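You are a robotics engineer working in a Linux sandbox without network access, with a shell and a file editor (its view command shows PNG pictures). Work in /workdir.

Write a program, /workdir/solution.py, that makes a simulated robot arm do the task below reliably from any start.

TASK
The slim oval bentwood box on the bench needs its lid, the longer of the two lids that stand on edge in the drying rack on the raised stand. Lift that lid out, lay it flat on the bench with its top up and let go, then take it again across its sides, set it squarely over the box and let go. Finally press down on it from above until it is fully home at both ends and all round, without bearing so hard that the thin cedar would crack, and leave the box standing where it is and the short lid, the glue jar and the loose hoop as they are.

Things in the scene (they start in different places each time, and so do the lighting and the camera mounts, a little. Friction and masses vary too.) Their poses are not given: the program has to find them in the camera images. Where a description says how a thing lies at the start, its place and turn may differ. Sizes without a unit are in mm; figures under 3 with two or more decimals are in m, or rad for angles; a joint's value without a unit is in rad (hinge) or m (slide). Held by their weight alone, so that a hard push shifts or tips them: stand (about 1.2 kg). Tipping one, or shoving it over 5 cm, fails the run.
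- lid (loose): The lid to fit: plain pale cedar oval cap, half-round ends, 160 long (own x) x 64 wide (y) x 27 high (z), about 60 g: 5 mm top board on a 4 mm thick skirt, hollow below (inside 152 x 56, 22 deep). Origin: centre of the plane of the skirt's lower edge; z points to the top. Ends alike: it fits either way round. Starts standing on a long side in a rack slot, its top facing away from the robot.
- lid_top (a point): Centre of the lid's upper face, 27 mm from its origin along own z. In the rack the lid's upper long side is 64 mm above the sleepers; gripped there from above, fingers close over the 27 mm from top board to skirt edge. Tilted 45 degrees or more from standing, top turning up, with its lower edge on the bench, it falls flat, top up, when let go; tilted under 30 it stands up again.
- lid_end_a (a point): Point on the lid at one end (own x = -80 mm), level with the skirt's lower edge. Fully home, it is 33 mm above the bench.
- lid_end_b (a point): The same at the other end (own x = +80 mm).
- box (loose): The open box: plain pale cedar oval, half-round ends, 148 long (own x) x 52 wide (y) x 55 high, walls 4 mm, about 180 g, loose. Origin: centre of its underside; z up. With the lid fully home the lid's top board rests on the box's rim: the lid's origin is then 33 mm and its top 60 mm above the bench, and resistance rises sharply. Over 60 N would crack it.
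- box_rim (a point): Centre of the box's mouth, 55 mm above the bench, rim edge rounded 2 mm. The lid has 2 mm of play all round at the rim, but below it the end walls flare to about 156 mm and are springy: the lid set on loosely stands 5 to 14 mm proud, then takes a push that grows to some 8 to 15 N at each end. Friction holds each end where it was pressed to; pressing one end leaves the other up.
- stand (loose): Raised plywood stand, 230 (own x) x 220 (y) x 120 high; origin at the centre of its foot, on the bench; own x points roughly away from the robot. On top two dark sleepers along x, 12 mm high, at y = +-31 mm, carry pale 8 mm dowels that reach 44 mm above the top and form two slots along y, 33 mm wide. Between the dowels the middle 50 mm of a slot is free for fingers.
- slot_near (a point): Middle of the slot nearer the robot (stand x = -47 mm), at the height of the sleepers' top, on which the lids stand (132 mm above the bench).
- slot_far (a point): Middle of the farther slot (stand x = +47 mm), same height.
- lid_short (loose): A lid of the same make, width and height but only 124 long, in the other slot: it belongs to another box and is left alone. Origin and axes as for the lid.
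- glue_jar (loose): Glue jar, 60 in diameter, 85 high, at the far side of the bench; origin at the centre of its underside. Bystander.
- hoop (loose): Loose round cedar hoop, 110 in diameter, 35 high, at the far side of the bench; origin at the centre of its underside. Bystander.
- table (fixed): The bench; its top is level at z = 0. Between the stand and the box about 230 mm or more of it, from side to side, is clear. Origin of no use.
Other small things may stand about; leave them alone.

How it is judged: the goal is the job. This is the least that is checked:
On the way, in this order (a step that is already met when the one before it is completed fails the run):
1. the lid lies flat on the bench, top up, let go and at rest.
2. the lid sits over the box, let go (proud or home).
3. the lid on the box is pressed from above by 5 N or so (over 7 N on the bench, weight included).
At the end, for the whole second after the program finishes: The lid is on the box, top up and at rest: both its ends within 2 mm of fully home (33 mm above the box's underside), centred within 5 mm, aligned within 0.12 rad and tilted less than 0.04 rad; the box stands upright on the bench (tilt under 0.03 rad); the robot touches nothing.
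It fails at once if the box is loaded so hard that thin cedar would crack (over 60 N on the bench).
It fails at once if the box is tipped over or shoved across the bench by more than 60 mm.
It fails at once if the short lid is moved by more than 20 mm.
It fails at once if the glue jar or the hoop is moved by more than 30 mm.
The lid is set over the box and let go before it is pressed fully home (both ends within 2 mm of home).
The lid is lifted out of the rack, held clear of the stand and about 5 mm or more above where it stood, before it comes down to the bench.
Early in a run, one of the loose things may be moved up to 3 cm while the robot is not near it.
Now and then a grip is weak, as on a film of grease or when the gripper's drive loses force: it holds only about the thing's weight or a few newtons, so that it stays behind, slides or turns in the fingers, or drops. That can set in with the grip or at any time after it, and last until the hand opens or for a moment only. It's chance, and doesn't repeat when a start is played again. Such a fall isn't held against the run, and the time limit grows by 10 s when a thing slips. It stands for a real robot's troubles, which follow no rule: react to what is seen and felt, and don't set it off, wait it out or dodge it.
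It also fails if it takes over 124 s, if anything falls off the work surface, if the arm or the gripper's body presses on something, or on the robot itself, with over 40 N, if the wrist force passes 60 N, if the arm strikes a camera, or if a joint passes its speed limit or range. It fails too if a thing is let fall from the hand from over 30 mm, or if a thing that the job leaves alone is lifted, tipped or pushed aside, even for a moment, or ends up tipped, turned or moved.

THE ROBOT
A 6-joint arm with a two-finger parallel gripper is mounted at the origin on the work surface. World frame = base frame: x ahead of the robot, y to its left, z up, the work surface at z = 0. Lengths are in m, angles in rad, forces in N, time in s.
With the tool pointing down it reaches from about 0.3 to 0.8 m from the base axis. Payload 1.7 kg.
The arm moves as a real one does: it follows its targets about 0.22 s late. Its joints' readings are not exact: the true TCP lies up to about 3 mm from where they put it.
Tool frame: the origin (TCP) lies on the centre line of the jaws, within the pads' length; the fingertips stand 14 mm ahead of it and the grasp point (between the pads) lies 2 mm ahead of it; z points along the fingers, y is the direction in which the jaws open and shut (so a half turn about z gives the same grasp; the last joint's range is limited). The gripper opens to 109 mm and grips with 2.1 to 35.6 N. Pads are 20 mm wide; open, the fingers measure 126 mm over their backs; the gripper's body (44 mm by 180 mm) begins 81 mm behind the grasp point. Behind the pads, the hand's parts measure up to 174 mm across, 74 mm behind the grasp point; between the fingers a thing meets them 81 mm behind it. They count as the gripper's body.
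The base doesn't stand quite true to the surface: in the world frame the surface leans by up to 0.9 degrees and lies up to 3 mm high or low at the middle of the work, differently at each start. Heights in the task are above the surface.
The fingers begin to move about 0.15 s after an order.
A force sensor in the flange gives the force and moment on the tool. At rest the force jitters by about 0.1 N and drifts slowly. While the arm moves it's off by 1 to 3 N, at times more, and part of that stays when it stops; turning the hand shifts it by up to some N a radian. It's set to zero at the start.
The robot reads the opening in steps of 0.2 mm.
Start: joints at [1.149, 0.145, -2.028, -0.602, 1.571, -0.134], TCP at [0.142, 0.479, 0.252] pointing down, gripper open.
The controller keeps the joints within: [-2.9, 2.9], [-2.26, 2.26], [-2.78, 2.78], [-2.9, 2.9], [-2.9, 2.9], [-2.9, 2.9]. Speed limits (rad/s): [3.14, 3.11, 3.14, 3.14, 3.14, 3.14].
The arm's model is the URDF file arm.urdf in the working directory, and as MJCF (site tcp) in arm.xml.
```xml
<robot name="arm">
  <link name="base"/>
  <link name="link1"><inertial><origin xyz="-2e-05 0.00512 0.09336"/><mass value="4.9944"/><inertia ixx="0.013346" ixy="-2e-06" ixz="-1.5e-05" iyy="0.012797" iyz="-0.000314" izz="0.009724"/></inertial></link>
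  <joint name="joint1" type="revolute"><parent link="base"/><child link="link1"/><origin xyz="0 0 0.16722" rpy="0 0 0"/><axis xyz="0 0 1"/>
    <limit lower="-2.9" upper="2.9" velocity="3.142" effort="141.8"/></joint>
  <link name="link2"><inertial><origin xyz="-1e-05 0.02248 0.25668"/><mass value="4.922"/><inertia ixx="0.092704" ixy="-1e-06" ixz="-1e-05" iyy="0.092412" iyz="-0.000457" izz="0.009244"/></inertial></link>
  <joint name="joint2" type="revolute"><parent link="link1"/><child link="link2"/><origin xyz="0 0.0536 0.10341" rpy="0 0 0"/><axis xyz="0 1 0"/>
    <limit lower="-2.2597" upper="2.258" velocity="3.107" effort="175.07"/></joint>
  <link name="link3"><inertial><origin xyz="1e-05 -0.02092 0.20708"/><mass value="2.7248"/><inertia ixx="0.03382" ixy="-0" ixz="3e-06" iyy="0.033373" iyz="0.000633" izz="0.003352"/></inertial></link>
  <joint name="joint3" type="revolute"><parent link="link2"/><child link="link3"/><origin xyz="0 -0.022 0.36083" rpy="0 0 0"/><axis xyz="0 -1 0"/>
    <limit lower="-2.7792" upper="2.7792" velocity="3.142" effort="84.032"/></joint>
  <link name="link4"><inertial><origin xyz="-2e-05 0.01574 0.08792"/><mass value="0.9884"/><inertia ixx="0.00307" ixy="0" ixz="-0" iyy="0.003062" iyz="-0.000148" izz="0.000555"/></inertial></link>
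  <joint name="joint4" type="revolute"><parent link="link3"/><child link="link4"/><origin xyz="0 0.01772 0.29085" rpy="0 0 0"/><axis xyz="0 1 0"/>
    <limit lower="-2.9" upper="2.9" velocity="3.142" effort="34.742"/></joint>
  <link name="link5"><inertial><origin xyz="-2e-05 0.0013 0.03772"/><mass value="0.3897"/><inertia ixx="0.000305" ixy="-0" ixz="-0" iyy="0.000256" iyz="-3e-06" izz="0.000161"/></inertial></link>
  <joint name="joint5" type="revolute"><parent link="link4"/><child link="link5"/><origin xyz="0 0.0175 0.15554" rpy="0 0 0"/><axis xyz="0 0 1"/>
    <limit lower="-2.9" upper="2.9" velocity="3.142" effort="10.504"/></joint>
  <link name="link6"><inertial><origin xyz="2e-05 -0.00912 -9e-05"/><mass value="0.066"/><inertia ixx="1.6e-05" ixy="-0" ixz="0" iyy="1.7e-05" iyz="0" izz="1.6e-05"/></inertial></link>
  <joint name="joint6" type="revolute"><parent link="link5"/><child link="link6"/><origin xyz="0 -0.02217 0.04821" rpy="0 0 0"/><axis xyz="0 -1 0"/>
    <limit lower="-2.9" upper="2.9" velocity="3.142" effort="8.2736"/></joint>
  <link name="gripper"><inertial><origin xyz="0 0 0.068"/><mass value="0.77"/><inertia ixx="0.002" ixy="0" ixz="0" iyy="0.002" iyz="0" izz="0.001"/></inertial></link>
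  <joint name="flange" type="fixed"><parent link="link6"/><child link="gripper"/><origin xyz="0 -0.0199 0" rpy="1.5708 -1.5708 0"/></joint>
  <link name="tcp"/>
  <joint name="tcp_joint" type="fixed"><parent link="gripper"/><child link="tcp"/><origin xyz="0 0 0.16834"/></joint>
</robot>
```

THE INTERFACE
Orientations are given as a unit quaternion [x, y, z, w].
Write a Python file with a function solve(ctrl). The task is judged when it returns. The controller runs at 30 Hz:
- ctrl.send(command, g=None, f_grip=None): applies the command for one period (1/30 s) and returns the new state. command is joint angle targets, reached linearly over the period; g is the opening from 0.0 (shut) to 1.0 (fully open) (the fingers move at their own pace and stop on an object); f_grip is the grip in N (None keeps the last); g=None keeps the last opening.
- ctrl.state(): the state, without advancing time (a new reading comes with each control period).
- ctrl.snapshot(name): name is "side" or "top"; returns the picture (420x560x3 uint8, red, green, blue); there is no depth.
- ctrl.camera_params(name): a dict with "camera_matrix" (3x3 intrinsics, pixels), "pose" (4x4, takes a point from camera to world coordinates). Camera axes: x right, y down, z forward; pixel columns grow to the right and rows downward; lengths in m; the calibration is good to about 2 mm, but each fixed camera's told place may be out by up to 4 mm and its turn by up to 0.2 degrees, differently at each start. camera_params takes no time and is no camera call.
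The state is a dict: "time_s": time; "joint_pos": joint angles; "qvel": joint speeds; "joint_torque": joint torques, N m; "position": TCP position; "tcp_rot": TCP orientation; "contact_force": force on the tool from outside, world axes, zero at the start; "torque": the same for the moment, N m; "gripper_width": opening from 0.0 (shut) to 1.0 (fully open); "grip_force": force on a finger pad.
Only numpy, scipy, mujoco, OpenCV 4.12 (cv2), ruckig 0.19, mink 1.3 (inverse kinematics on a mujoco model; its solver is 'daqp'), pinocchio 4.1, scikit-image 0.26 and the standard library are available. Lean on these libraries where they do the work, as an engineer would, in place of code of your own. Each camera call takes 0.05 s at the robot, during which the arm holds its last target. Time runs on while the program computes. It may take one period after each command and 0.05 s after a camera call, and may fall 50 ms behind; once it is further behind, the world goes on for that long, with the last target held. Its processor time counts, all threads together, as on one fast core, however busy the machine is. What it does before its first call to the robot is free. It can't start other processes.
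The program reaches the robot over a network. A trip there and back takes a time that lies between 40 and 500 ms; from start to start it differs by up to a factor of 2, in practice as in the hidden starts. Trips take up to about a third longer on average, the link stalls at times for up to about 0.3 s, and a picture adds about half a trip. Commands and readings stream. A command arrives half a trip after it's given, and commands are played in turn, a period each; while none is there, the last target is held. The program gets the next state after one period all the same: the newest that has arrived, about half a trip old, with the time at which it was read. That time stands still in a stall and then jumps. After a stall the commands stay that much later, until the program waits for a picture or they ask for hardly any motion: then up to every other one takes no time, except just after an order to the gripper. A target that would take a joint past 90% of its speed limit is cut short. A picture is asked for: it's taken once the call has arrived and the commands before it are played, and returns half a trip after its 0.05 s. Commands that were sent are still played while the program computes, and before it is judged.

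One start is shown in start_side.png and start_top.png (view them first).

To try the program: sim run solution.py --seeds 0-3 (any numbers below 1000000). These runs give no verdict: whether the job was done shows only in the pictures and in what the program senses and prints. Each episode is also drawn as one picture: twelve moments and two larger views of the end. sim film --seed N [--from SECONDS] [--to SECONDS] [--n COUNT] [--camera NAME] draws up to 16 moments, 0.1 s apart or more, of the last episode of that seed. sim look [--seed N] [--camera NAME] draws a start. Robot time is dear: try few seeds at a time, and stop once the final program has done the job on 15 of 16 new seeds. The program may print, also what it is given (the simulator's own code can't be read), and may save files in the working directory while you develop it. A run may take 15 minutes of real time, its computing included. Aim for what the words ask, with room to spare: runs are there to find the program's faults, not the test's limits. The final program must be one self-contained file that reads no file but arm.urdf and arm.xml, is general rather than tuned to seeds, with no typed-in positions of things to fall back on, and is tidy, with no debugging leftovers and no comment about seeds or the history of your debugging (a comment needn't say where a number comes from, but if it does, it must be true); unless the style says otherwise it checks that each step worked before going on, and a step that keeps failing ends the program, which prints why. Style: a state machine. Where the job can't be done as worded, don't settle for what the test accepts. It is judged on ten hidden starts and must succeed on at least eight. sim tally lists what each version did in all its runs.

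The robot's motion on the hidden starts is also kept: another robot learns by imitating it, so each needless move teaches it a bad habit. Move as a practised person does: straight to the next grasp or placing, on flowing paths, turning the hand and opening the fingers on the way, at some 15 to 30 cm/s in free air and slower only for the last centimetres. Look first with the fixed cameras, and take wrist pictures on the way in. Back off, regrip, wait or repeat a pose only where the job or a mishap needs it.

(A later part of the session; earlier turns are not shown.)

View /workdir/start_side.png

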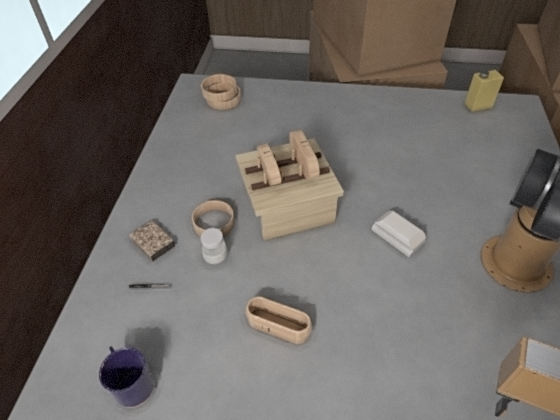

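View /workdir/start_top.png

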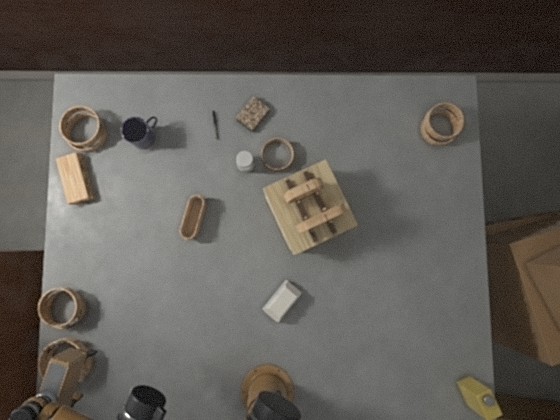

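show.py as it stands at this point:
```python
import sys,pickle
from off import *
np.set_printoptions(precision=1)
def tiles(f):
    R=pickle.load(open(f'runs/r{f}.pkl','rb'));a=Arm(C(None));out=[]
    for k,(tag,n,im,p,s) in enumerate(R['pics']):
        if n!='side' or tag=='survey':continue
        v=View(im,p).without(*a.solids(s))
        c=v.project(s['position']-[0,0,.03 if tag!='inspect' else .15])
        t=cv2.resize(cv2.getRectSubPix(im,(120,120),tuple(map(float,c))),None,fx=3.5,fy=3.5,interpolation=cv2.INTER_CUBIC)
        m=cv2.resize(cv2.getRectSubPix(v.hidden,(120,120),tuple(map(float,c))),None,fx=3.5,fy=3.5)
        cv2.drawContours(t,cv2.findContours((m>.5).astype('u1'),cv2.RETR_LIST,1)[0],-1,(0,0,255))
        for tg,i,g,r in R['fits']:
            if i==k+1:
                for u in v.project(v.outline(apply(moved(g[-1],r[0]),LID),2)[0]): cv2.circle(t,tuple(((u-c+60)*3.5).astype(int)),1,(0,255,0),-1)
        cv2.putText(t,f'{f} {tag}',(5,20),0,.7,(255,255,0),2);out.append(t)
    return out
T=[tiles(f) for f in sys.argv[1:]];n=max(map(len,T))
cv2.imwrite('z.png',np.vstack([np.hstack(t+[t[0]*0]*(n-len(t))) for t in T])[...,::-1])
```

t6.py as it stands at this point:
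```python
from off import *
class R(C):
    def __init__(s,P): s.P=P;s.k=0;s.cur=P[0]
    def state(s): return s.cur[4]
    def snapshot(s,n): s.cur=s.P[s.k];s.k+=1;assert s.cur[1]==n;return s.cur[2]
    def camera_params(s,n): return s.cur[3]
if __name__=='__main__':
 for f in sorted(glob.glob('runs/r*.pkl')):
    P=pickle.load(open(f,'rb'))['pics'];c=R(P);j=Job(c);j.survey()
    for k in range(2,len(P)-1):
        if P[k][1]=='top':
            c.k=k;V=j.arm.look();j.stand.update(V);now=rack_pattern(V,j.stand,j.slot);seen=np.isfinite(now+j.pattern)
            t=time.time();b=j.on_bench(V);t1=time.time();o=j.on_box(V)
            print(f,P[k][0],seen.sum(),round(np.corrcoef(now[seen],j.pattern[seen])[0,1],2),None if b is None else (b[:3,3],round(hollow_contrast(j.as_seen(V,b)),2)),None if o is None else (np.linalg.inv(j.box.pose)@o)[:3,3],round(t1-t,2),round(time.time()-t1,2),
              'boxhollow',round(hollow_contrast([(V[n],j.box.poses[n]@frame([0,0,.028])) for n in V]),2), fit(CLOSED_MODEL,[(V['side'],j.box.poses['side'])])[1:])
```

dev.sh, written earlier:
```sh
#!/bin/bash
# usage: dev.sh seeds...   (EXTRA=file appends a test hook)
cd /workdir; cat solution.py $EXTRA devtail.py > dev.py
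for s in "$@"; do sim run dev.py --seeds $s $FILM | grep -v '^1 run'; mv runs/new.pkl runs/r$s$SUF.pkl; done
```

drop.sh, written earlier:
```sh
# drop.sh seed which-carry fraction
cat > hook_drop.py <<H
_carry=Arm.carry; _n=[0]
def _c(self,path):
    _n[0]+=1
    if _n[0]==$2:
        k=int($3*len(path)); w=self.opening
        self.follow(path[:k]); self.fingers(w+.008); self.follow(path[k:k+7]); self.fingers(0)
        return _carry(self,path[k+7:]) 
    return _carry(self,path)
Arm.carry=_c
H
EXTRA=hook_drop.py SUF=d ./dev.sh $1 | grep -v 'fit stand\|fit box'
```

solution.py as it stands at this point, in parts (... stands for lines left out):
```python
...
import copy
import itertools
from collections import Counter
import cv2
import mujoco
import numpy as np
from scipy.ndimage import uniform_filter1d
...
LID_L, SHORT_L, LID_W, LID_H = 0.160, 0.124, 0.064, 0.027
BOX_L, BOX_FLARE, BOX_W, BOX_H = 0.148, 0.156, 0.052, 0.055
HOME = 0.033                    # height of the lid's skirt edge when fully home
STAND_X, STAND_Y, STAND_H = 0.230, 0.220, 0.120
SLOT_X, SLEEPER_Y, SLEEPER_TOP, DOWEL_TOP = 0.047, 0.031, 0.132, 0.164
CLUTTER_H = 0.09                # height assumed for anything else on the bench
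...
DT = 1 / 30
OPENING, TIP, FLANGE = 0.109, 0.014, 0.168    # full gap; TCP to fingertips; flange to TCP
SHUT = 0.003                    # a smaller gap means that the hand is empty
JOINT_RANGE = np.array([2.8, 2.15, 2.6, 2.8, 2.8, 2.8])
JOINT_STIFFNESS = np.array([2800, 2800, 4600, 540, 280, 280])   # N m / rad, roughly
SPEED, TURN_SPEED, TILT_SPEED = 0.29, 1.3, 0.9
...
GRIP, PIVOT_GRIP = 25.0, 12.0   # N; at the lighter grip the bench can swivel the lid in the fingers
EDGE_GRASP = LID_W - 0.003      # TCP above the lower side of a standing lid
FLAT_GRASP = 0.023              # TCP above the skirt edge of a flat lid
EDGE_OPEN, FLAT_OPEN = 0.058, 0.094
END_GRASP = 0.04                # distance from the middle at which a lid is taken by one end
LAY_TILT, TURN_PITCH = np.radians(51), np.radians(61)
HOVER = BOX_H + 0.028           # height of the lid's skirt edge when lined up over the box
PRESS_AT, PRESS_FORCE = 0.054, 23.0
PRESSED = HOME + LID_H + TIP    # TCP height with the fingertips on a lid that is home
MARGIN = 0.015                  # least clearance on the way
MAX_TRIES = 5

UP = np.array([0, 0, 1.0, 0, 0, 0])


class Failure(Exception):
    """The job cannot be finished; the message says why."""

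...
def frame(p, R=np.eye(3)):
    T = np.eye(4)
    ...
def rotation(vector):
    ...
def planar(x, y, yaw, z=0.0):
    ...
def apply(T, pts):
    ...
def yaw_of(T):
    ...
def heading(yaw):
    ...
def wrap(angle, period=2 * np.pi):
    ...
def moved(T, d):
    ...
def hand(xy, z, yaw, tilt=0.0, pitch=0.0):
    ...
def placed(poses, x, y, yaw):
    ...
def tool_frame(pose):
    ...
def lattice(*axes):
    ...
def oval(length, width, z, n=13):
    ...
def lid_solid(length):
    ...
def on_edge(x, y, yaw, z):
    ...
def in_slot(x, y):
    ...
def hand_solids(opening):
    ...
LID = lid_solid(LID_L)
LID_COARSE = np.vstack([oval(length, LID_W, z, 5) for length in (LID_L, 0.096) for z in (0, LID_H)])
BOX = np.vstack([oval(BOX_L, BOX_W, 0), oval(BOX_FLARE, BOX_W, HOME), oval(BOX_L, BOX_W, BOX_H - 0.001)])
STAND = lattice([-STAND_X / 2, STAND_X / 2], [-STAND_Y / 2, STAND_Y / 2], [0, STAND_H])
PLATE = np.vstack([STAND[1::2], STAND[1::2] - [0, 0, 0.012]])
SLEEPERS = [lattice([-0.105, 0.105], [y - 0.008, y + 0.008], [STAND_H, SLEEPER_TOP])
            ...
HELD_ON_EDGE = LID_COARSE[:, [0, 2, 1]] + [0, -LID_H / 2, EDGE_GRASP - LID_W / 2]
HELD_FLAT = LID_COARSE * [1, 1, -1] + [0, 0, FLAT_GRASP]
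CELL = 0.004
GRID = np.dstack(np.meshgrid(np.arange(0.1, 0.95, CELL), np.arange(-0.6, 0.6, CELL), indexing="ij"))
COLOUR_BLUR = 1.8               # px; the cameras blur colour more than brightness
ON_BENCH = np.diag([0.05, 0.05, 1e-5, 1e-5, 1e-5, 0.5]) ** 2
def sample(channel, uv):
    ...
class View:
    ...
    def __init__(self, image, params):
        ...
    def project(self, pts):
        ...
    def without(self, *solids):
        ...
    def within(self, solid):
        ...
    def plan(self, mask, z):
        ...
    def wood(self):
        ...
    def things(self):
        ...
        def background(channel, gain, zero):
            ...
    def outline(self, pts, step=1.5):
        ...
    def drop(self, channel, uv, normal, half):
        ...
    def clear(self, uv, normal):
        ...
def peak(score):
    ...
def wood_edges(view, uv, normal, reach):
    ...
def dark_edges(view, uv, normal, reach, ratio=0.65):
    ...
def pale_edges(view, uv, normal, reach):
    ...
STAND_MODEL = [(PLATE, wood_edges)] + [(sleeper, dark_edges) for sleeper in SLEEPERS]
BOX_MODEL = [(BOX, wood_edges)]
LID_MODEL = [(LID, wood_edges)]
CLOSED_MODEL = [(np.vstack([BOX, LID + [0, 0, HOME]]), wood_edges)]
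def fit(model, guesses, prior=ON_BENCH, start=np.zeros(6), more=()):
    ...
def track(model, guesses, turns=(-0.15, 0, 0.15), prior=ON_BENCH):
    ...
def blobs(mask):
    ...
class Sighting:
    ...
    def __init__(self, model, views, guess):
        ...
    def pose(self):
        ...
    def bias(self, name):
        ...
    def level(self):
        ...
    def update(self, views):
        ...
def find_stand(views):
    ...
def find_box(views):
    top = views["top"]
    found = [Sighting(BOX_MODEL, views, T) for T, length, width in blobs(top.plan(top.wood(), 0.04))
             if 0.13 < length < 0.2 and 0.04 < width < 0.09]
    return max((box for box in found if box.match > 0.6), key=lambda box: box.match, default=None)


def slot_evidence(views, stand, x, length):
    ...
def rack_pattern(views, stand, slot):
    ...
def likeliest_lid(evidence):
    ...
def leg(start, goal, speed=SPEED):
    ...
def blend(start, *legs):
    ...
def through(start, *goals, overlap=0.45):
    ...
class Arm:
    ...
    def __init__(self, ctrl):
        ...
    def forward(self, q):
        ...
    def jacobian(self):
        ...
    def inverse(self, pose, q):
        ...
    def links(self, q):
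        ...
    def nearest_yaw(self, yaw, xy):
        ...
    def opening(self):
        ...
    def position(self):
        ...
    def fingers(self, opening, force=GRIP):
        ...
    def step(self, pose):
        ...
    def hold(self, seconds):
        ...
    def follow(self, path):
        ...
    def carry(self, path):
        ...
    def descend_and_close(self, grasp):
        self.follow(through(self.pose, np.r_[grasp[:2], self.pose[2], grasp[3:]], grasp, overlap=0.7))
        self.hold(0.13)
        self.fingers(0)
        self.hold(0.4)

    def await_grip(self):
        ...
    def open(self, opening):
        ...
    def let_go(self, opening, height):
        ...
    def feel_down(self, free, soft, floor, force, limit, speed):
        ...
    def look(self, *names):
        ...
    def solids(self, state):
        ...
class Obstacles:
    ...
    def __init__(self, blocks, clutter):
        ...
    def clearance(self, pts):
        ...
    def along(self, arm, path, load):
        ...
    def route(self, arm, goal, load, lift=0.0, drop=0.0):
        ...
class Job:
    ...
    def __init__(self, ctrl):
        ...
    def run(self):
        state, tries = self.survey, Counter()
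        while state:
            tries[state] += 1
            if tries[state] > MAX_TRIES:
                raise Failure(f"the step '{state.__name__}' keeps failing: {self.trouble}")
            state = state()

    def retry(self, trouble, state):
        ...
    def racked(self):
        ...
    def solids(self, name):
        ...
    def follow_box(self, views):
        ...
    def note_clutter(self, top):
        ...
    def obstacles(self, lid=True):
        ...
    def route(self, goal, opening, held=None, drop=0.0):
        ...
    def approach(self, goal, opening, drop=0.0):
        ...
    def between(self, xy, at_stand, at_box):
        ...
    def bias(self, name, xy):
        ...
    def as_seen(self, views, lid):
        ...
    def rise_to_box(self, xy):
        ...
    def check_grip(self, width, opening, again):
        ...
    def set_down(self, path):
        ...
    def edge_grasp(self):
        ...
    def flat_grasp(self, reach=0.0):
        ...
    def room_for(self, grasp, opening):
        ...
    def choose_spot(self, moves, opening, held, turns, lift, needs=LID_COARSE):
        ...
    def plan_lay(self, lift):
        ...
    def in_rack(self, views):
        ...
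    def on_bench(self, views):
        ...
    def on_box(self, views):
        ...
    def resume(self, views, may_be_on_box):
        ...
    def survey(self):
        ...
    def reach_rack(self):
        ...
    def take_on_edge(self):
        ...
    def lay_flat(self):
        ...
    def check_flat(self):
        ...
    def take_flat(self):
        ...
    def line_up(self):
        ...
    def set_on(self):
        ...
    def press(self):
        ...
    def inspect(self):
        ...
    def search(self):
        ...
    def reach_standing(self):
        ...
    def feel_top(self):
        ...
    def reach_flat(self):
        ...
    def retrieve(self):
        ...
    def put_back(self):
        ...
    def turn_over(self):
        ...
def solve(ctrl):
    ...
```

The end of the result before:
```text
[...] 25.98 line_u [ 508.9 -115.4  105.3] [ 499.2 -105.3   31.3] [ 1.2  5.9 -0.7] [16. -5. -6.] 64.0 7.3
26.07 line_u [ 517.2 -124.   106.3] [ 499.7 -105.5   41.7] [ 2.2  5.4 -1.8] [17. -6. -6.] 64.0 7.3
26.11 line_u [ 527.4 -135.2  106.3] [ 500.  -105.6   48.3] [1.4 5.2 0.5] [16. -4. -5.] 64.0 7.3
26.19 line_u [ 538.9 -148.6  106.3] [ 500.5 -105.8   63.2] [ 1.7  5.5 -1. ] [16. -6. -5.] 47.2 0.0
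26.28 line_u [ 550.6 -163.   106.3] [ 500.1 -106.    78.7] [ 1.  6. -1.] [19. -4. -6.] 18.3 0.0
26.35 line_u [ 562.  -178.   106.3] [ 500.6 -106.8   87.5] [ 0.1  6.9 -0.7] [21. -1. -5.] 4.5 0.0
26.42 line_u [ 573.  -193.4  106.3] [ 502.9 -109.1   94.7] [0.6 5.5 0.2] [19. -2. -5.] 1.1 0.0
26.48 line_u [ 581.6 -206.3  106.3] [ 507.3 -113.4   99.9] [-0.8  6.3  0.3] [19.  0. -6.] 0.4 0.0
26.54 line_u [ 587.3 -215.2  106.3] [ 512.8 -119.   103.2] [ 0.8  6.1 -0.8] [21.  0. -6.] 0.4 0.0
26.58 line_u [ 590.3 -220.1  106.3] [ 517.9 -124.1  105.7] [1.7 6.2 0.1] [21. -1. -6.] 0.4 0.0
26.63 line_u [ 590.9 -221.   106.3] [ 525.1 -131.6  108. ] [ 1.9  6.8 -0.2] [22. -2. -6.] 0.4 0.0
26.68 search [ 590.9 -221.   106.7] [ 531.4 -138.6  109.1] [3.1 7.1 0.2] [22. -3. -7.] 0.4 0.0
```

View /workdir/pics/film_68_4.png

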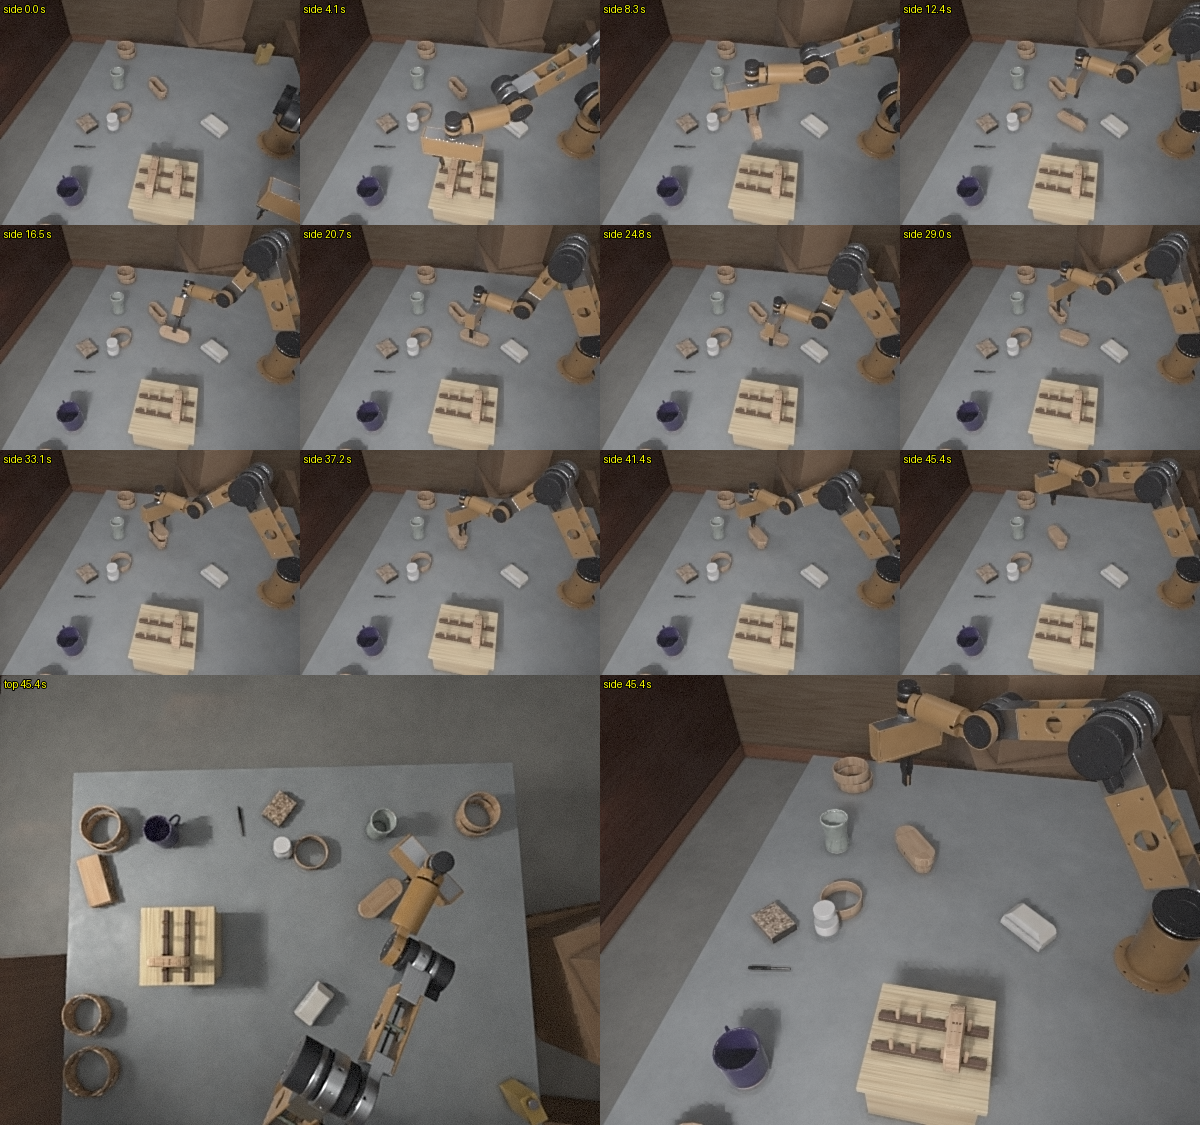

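```bash
cd /workdir; python - <<'E'
s=open('solution.py').read()
def rep(a,b):
    global s
    assert s.count(a)==1,(s.count(a),a); s=s.replace(a,b)
rep("MAX_TRIES = 5\n","MAX_TRIES = 7                   # visits to any one state\nTIME_LIMIT = 124.0\n")
rep('''                raise Failure(f"the step '{state.__name__}' keeps failing: {self.trouble}")
''','''                raise Failure(f"the step '{state.__name__}' keeps failing: {self.trouble}")
            if self.arm.state["time_s"] > TIME_LIMIT + 10 * tries[self.search]:
                raise Failure(f"time has run out; the last trouble was that {self.trouble}")
''')
rep("        self.fingers(0)\n        self.hold(0.4)","        self.fingers(0)\n        self.hold(0.47)")
open('solution.py','w').write(s)
E
cat > hook_flip.py <<'E'
_pl=Job.plan_lay
def _p(self,lift):
    self.side=-self.side; r=_pl(self,lift); self.side=-self.side; return r
Job.plan_lay=_p
_lf=Job.lay_flat
def _l(self):
    r=_lf(self); self.top_up=None; return r
Job.lay_flat=_l
E
EXTRA=hook_flip.py SUF=f FILM=--film ./dev.sh 10 | grep -v 'fit stand\|fit box'; bash drop.sh 5 2 0.6
```

```text
seed 10: ran (68.71 s, 0.62 s of it while the program computed)
  peaks (forces smoothed over 0.04 s; joint_speed as a share of its limit): {'wrist_N': 29.4, 'joint_speed': 0.41}
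  printed:
    22.1 s: the lid slipped on the way to be turned over
    53.2 s: the grip is weak (5.0 N)
    67.2 s: the lid is home
    0.0 survey
    0.6 reach_rack
    4.1 take_on_edge
    5.8 lay_flat
      feel free=54.9 floor=36.9 -> True 48.5 in 2.0s w=[-1.15  1.42  5.52 -0.53  0.92 -0.14]
    12.4 check_flat
      fit lid d=[-1.  -1.2  0.  -0.   0.   1.6] 1.00 93
    13.6 feel_top
      feel free=49.0 floor=23.0 -> False 25.9 in 3.6s w=[-0.03 -0.33  0.03  0.    0.    0.01]
    18.5 retrieve
    20.7 turn_over
    22.1 search
      fit lid d=[-10.7   8.2  -0.   -0.   -0.   -8.7] 1.00 113
      fit lid d=[ 1.3 -5.1  0.  -0.  -0.  -1.4] 0.34 40
    23.6 feel_top
      feel free=49.0 floor=23.0 -> False 25.9 in 4.1s w=[ 0.38  0.36 -0.14 -0.01 -0.   -0.01]
    29.7 retrieve
    31.9 turn_over
      feel free=42.0 floor=16.0 -> True 23.5 in 2.8s w=[-1.21  0.44  5.18  0.11  0.29 -0.01]
    47.0 check_flat
      fit lid d=[-9.2 -0.   0.  -0.   0.  -2.5] 0.95 108
    47.8 feel_top
      feel free=49.0 floor=23.0 -> True 44.7 in 1.2s w=[-0.53  0.68  7.85  0.18  0.35 -0.02]
    50.1 reach_flat
    50.8 take_flat
    53.2 take_flat
      fit lid d=[ 0.1 -0.5  0.  -0.   0.  -0. ] 1.00 36
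    54.5 line_up
      fit lid d=[-0.2  1.6 -0.  -0.  -0.  -0. ] 0.81 17
    56.8 set_on
      feel free=80.3 floor=65.3 -> False 67.8 in 1.5s w=[ 0.19 -0.59 -0.22 -0.05 -0.07  0.02]
    59.1 press
      feel free=94.0 floor=54.0 -> True 76.6 in 2.3s w=[-3.96  3.38 24.72  0.45  0.77 -0.1 ]
      feel free=90.6 floor=50.6 -> True 75.7 in 2.1s w=[-2.98  3.64 24.28  0.8   0.71  0.03]
    66.8 inspect
seed 10 drawn, picture: /workdir/pics/film_70_10.png
seed 5: ran (64.18 s, 0.49 s of it while the program computed)
  peaks (forces smoothed over 0.04 s; joint_speed as a share of its limit): {'wrist_N': 32.36, 'joint_speed': 0.48}
  printed:
    18.6 s: the lid slipped above the box
    52.6 s: the lid caught on the rim
    62.7 s: the lid is home
    0.0 survey
    0.8 reach_rack
    5.7 take_on_edge
    7.1 lay_flat
      feel free=54.9 floor=36.9 -> True 52.4 in 1.2s w=[-2.05  0.01  9.59 -1.59 -0.   -0.37]
    13.1 check_flat
      fit lid d=[ -1.6 -11.3   0.   -0.   -0.    1.4] 0.94 112
    13.9 take_flat
      fit lid d=[ 0.6 -1.9  0.  -0.  -0.  -0.2] 1.00 70
    15.7 line_up
    18.6 search
      fit lid d=[-8.3  5.3 -0.   0.  -0.  -6.4] 0.95 127
      fit lid d=[ -1.7 -10.7   0.   -0.   -0.    0.1] 0.33 46
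    19.8 feel_top
      feel free=49.0 floor=23.0 -> False 26.0 in 3.8s w=[-0.05 -0.19 -0.35 -0.04  0.01  0.  ]
    25.6 retrieve
    27.8 turn_over
      feel free=42.0 floor=16.0 -> True 24.2 in 3.0s w=[-0.37  0.15  5.76 -0.11  0.42 -0.03]
    42.5 check_flat
      fit lid d=[-5.1  2.   0.   0.  -0.  -0.4] 0.83 89
    43.4 feel_top
      feel free=49.0 floor=23.0 -> True 43.5 in 1.3s w=[-1.58  0.14  4.65  0.03  0.26  0.02]
    45.9 reach_flat
    46.5 take_flat
      fit lid d=[0.3 0.3 0.  0.  0.  0.1] 0.88 42
    48.2 line_up
      fit lid d=[ 0.3 -2.   0.   0.   0.   0. ] 0.58 26
    50.8 set_on
      feel free=82.4 floor=67.4 -> True 79.8 in 0.9s w=[-3.98 -1.25 13.48 -0.3   1.19  0.02]
    52.6 set_on
      feel free=82.4 floor=67.4 -> False 70.1 in 1.7s w=[ 0.53  0.74  0.68  0.14 -0.09  0.02]
    54.8 press
      feel free=94.0 floor=54.0 -> True 78.9 in 2.0s w=[-6.93 -1.94 26.29 -0.54  1.35 -0.12]
      feel free=92.9 floor=52.9 -> True 77.2 in 2.1s w=[-5.35 -0.93 25.11 -0.01  1.14  0.1 ]
    62.3 inspect
seed 5 drawn, picture: /workdir/pics/film_71_5.png
```

```bash
cd /workdir; python show.py 5d 10f; sim film --seed 10 --from 36 --to 47 --n 16; sim tally | tail -5
```

View /workdir/z.png

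```text
picture: /workdir/pics/part_0_10.png
version 16, dev.py: 1 runs, on seeds 4; peak wrist force 34 N, highest fall 133 mm, largest shift of a thing to be left alone 3 mm
version 17, dev.py: 1 runs, on seeds 3; peak wrist force 33 N, highest fall 158 mm, largest shift of a thing to be left alone 3 mm
version 18, dev.py: 1 runs, on seeds 10; peak wrist force 29 N, highest fall 4 mm, largest shift of a thing to be left alone 3 mm
version 19, dev.py: 1 runs, on seeds 5; peak wrist force 32 N, highest fall 53 mm, largest shift of a thing to be left alone 3 mm
The program as it stands hasn't run.
```

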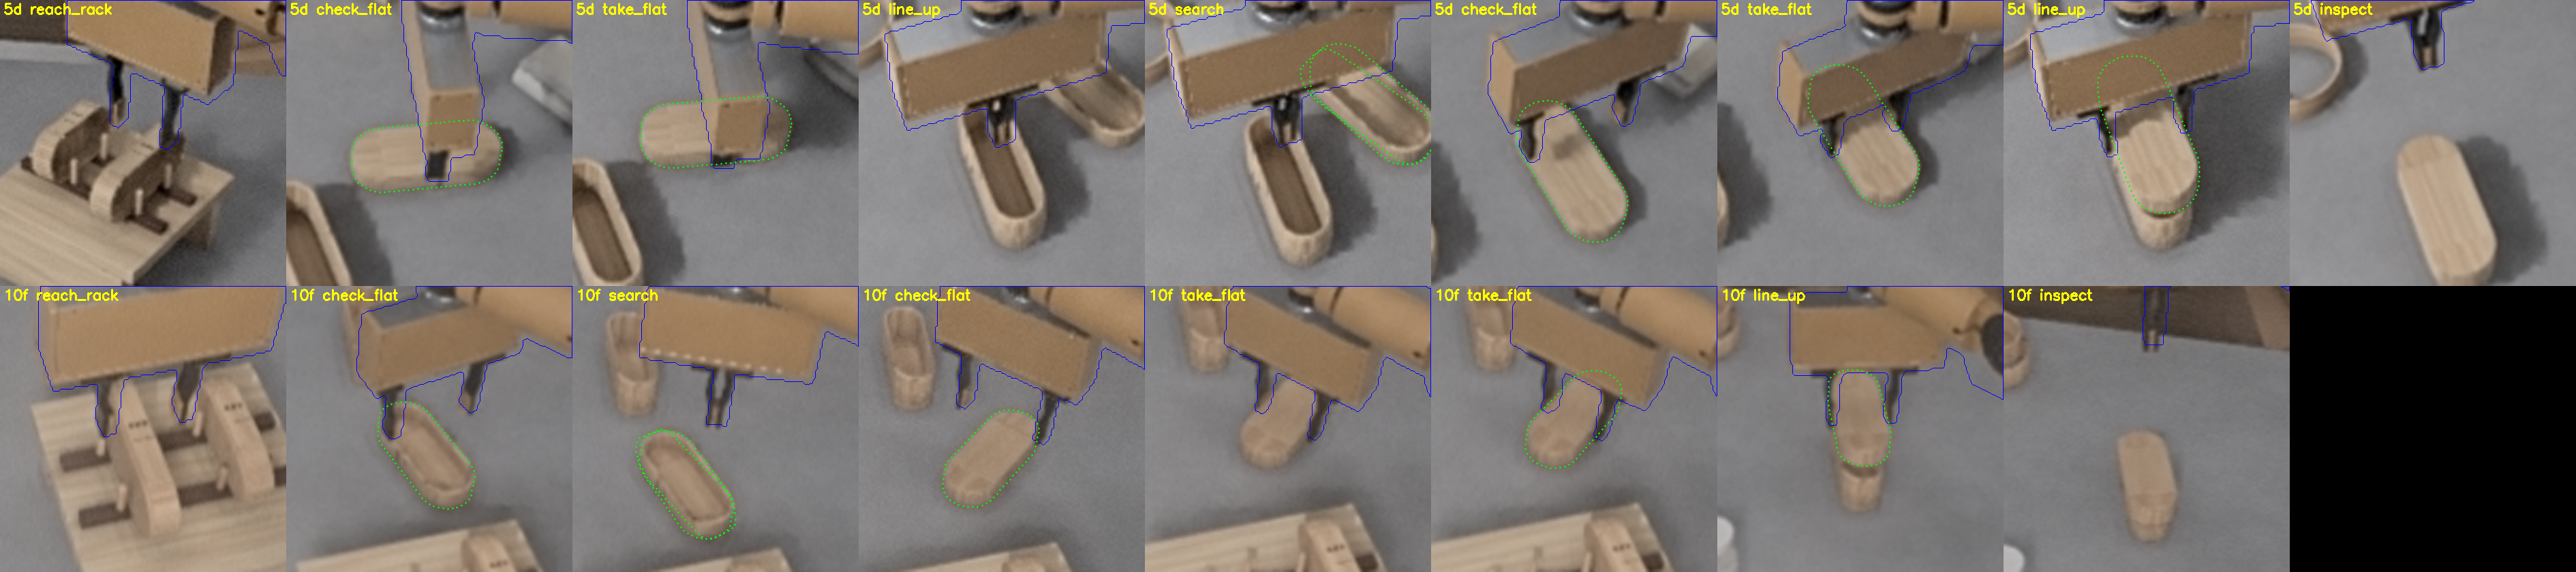

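```bash
cd /workdir; cat > t8.py <<'E'
from t6 import *
np.set_printoptions(precision=1)
for f in sys.argv[1:] or sorted(glob.glob('runs/r*.pkl')):
    Rr=pickle.load(open(f,'rb'));P=Rr['pics']
    if P[-1][0]!='inspect': continue
    a=Arm(C(None));t,n,im,p,s=P[-1];v=View(im,p).without(*a.solids(s));B=Rr['box']['side']
    d,sh,m=fit(CLOSED_MODEL,[(v,B)]);w=moved(B,d)[:2,3]-B[:2,3];r=B[:2,3]/np.linalg.norm(B[:2,3])
    print(f,'radial,tang',np.array([w@r,r[0]*w[1]-r[1]*w[0]])*1e3,'own',d[:2]*1e3,round(np.degrees(d[5]),1),round(sh,2),m,'yaw-bearing',round(np.degrees(wrap(yaw_of(B)-np.arctan2(r[1],r[0]),np.pi))))
E
python t8.py
```

View /workdir/pics/part_0_10.png

```text
runs/r0.pkl radial,tang [1.4 0.4] own [1.4 0.3] -0.1 1.0 94 yaw-bearing 4
runs/r0m.pkl radial,tang [-0.3  1.4] own [-0.2  1.4] 1.0 1.0 95 yaw-bearing 4
runs/r10f.pkl radial,tang [1.1 1. ] own [0.1 1.5] -0.5 1.0 80 yaw-bearing -43
runs/r16.pkl radial,tang [0.8 2.9] own [-3.  0.] -0.9 0.93 85 yaw-bearing 75
runs/r18.pkl radial,tang [ 2.6 -0.5] own [-0.4  2.6] -1.3 0.83 70 yaw-bearing 72
runs/r3d.pkl radial,tang [2.5 0.5] own [1.9 1.8] 0.2 0.94 123 yaw-bearing -31
runs/r4d.pkl radial,tang [ 2.  -0.7] own [2.1 0.2] -0.9 1.0 87 yaw-bearing -26
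runs/r5d.pkl radial,tang [ 2.2 -1.1] own [1.3 2.1] 0.4 0.96 111 yaw-bearing -84
```

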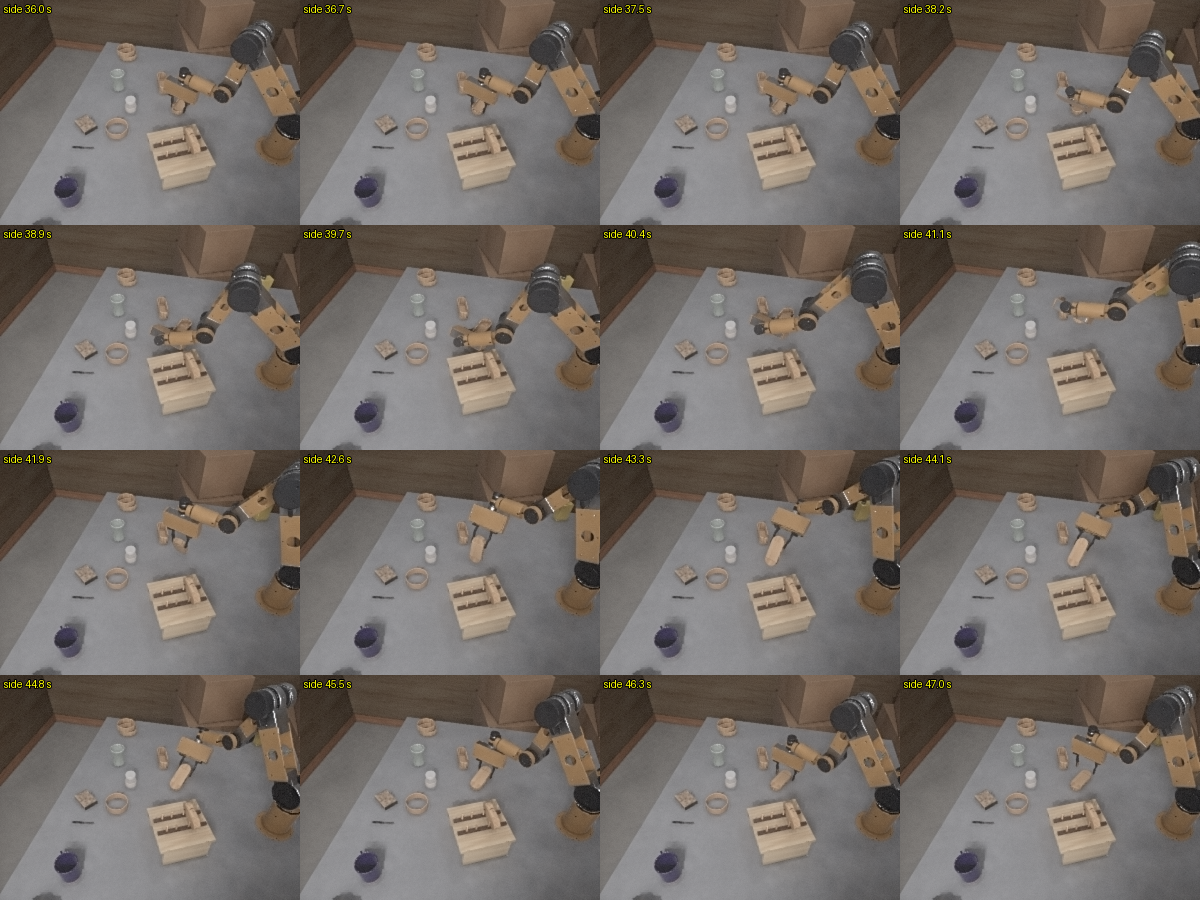

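```bash
cd /workdir; python - <<'E'
s=open('solution.py').read()
def rep(a,b):
    global s
    assert s.count(a)==1,(s.count(a),a); s=s.replace(a,b)
rep('''    found = [Sighting(BOX_MODEL, views, T) for T, length, width in blobs(top.plan(top.wood(), 0.04))
             if 0.13 < length < 0.2 and 0.04 < width < 0.09]
    return max((box for box in found if box.match > 0.6)''','''    solid = cv2.morphologyEx(top.plan(top.wood(), 0.04), cv2.MORPH_OPEN,
                             cv2.getStructuringElement(cv2.MORPH_ELLIPSE, (9, 9)))
    found = [Sighting(BOX_MODEL, views, T) for T, length, width in blobs(solid)
             if 0.13 < length < 0.2 and 0.04 < width < 0.09]
    return max((box for box in found if box.match > 0.5)''')
open('solution.py','w').write(s)
E
cat > t9.py <<'E'
from t6 import *
np.set_printoptions(precision=1)
rng=np.random.default_rng(0)
for i,d in load():
    j=Job(C(d));assert j.survey().__name__=='reach_rack',i
for f in sorted(glob.glob('runs/r*.pkl')):
    P=pickle.load(open(f,'rb'))['pics'];c=R(P);j=Job(c);j.survey();out=[]
    for k in range(2,len(P)-1):
        if P[k][1]=='top' and P[k][0] in('reach_rack','check_flat') and k<6:
            c.k=k;V=j.arm.look()
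            for th in(j.stand,j.box):
                P0=dict(th.poses);e=[]
                for a in np.arange(0,6.2,.8):
                    th.poses={n:moved(T,np.r_[.03*heading(a),0,0,0,.12*np.sin(3*a)]) for n,T in P0.items()}
                    th.update(V) if th is j.stand else j.follow_box(V)
                    e.append(np.linalg.norm(th.poses['side'][:2,3]-P0['side'][:2,3]))
                th.poses=P0;out.append(max(e)*1e3)
    print(f,np.array(out))
E
python t9.py
cat > hook_chk.py <<'E'
_in=Job.inspect
def _i(self):
    r=_in(self);arm=self.arm
    for sign in(-1,1):
        o=hand(self.aim[:2]+sign*PRESS_AT*heading(self.aim[3]),.095,self.aim[3]);arm.follow(through(arm.pose,hand(arm.pose,max(arm.pose[2],.095),o[3]),o));arm.hold(.4);n=len(_R.log)
        arm.feel_down(.088,.085,.05,20,limit=26,speed=.004)
        f0=_R.log[n][3]['contact_force'][2]
        _out.append(str([(F,round(1e3*float(next((l[3]['position'][2] for l in _R.log[n:] if l[3]['contact_force'][2]-f0>F),0)),1)) for F in(2,4,8,14,19)]))
    arm.follow(through(arm.pose,arm.pose+.05*UP));return r
Job.inspect=_i
E
EXTRA=hook_chk.py SUF=c ./dev.sh 11 | grep -v 'fit stand\|fit box'; bash drop.sh 12 2 0.8; bash drop.sh 6 1 0.12
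```

```text
runs/r0.pkl [1.3 1.  0.6 0.5]
runs/r0m.pkl [1.3 1.  0.6 0.4]
runs/r10f.pkl [0.8 0.4 0.4 0.5]
runs/r16.pkl [1.2 0.1 0.2 0.5]
runs/r18.pkl [0.7 0.1 0.7 0.5]
runs/r3d.pkl [0.6 0.1]
runs/r4d.pkl [0.9 0.2]
runs/r5d.pkl [1.9 0.2 0.7 0.4]
runs/r6d.pkl [1.1 1.2]
runs/r8.pkl [0.1 0.5 0.3 0.3]
seed 11: ran (45.6 s, 0.12 s of it while the program computed)
  peaks (forces smoothed over 0.04 s; joint_speed as a share of its limit): {'wrist_N': 31.58, 'joint_speed': 0.65}
  printed:
    28.8 s: the lid is home
    0.0 survey
    0.7 reach_rack
    5.1 take_on_edge
    6.6 lay_flat
      feel free=54.9 floor=36.9 -> True 49.4 in 1.6s w=[-1.69 -0.68  5.81  1.15 -0.17  0.3 ]
    13.1 check_flat
      fit lid d=[ 1.1  9.1  0.  -0.   0.  -1.1] 0.96 109
    14.0 take_flat
      fit lid d=[ 0.3  1.2  0.  -0.  -0.   0. ] 0.93 65
    16.0 line_up
      fit lid d=[ 0.4 -0.7  0.  -0.   0.   0. ] 0.79 15
    18.5 set_on
      feel free=83.8 floor=68.8 -> False 71.3 in 1.5s w=[-0.44  0.17 -0.08  0.07  0.07  0.01]
    20.8 press
      feel free=94.0 floor=54.0 -> True 75.0 in 2.3s w=[-5.7   4.48 24.92  0.68  1.09 -0.12]
      feel free=89.0 floor=49.0 -> True 75.4 in 1.9s w=[-4.23  4.95 24.96  1.07  0.96  0.05]
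    28.3 inspect
      feel free=88.0 floor=50.0 -> True 74.5 in 5.8s w=[-3.99  2.45 20.11  0.56  0.84 -0.11]
    [(2, 74.8), (4, 74.8), (8, 74.7), (14, 74.6), (19, 74.6)]
      feel free=88.0 floor=50.0 -> True 75.5 in 5.7s w=[-3.91  3.63 20.57  0.84  0.81  0.05]
    [(2, 75.7), (4, 75.6), (8, 75.6), (14, 75.5), (19, 75.5)]
seed 11 drawn, picture: /workdir/pics/film_72_11.png
seed 12: ran (61.62 s, 0.52 s of it while the program computed)
  peaks (forces smoothed over 0.04 s; joint_speed as a share of its limit): {'wrist_N': 38.98, 'joint_speed': 0.61}
  printed:
    17.8 s: the lid has shifted in the fingers
    18.1 s: the lid slipped on the way back to the bench
    60.2 s: the lid is home
    0.0 survey
    0.7 reach_rack
    5.3 take_on_edge
    6.9 lay_flat
      feel free=54.9 floor=36.9 -> True 52.0 in 1.2s w=[-1.11  0.2   6.18 -0.9  -0.18 -0.21]
    12.7 check_flat
      fit lid d=[ 2.  -1.3  0.  -0.  -0.   0.6] 0.93 83
    13.6 take_flat
      fit lid d=[ 0.2  1.9  0.  -0.  -0.  -0.1] 0.97 73
    15.4 line_up
      fit lid d=[ 0.  -0.5  0.   0.  -0.  -0. ] 0.04 2
    17.8 put_back
    18.1 search
      fit lid d=[ 7.3  1.7  0.  -0.  -0.   0.9] 0.82 136
      fit lid d=[ 9.5  7.5 -0.   0.  -0.   1. ] 0.28 44
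    19.3 feel_top
      feel free=49.0 floor=23.0 -> False 25.9 in 3.4s w=[ 0.65  0.26 -0.58 -0.02  0.04  0.  ]
    24.6 retrieve
    26.8 turn_over
      feel free=42.0 floor=16.0 -> True 23.3 in 2.8s w=[-1.86  0.17  5.68 -0.18  0.35 -0.  ]
    41.1 check_flat
      fit lid d=[-12.    0.3   0.    0.   -0.   -5.1] 1.00 107
    42.0 feel_top
      feel free=49.0 floor=23.0 -> True 42.1 in 1.4s w=[-0.93 -0.03  4.57 -0.08  0.22 -0.  ]
    44.5 reach_flat
    45.2 take_flat
      fit lid d=[0.4 1.6 0.  0.  0.  0. ] 0.98 49
    47.0 line_up
      fit lid d=[ 0.9  1.7 -0.  -0.  -0.  -0. ] 0.96 43
    49.2 set_on
      feel free=82.2 floor=67.2 -> False 69.9 in 1.9s w=[-0.96 -0.06  0.18  0.06  0.1   0.01]
    52.0 press
      feel free=94.0 floor=54.0 -> True 73.9 in 2.6s w=[-6.27 -1.47 24.94 -0.26  1.08 -0.1 ]
      feel free=87.9 floor=47.9 -> True 75.1 in 1.8s w=[-7.36  0.31 28.77  0.11  1.31  0.04]
    59.7 inspect
seed 12 drawn, picture: /workdir/pics/film_73_12.png
seed 6: ran (35.72 s, 0.17 s of it while the program computed)
  peaks (forces smoothed over 0.04 s; joint_speed as a share of its limit): {'wrist_N': 31.22, 'joint_speed': 0.55}
  printed:
    7.5 s: the lid slipped on the way to the bench
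    34.3 s: the lid is home
    0.0 survey
    0.6 reach_rack
    4.3 take_on_edge
    5.9 lay_flat
    7.5 search
    8.4 reach_rack
    10.9 take_on_edge
    12.4 lay_flat
      feel free=54.9 floor=36.9 -> True 53.0 in 1.2s w=[-1.82  0.53  5.72  0.47  1.1   0.01]
    19.1 check_flat
      fit lid d=[-2.3 -1.5  0.   0.  -0.   0.6] 0.98 109
    20.0 take_flat
      fit lid d=[-0.3 -2.2  0.   0.  -0.  -0.1] 0.95 37
    21.9 line_up
      fit lid d=[-0.1 -1.   0.   0.  -0.  -0. ] 0.86 32
    24.2 set_on
      feel free=81.6 floor=66.6 -> False 69.5 in 1.6s w=[ 0.3  -0.54 -0.84  0.05 -0.08 -0.01]
    26.6 press
      feel free=94.0 floor=54.0 -> True 79.2 in 2.0s w=[-3.98  3.28 25.12  0.89  0.7   0.07]
      feel free=93.2 floor=53.2 -> True 78.4 in 2.0s w=[-3.15  3.26 24.96  0.53  0.78 -0.08]
    33.8 inspect
seed 6 drawn, picture: /workdir/pics/film_74_6.png
```

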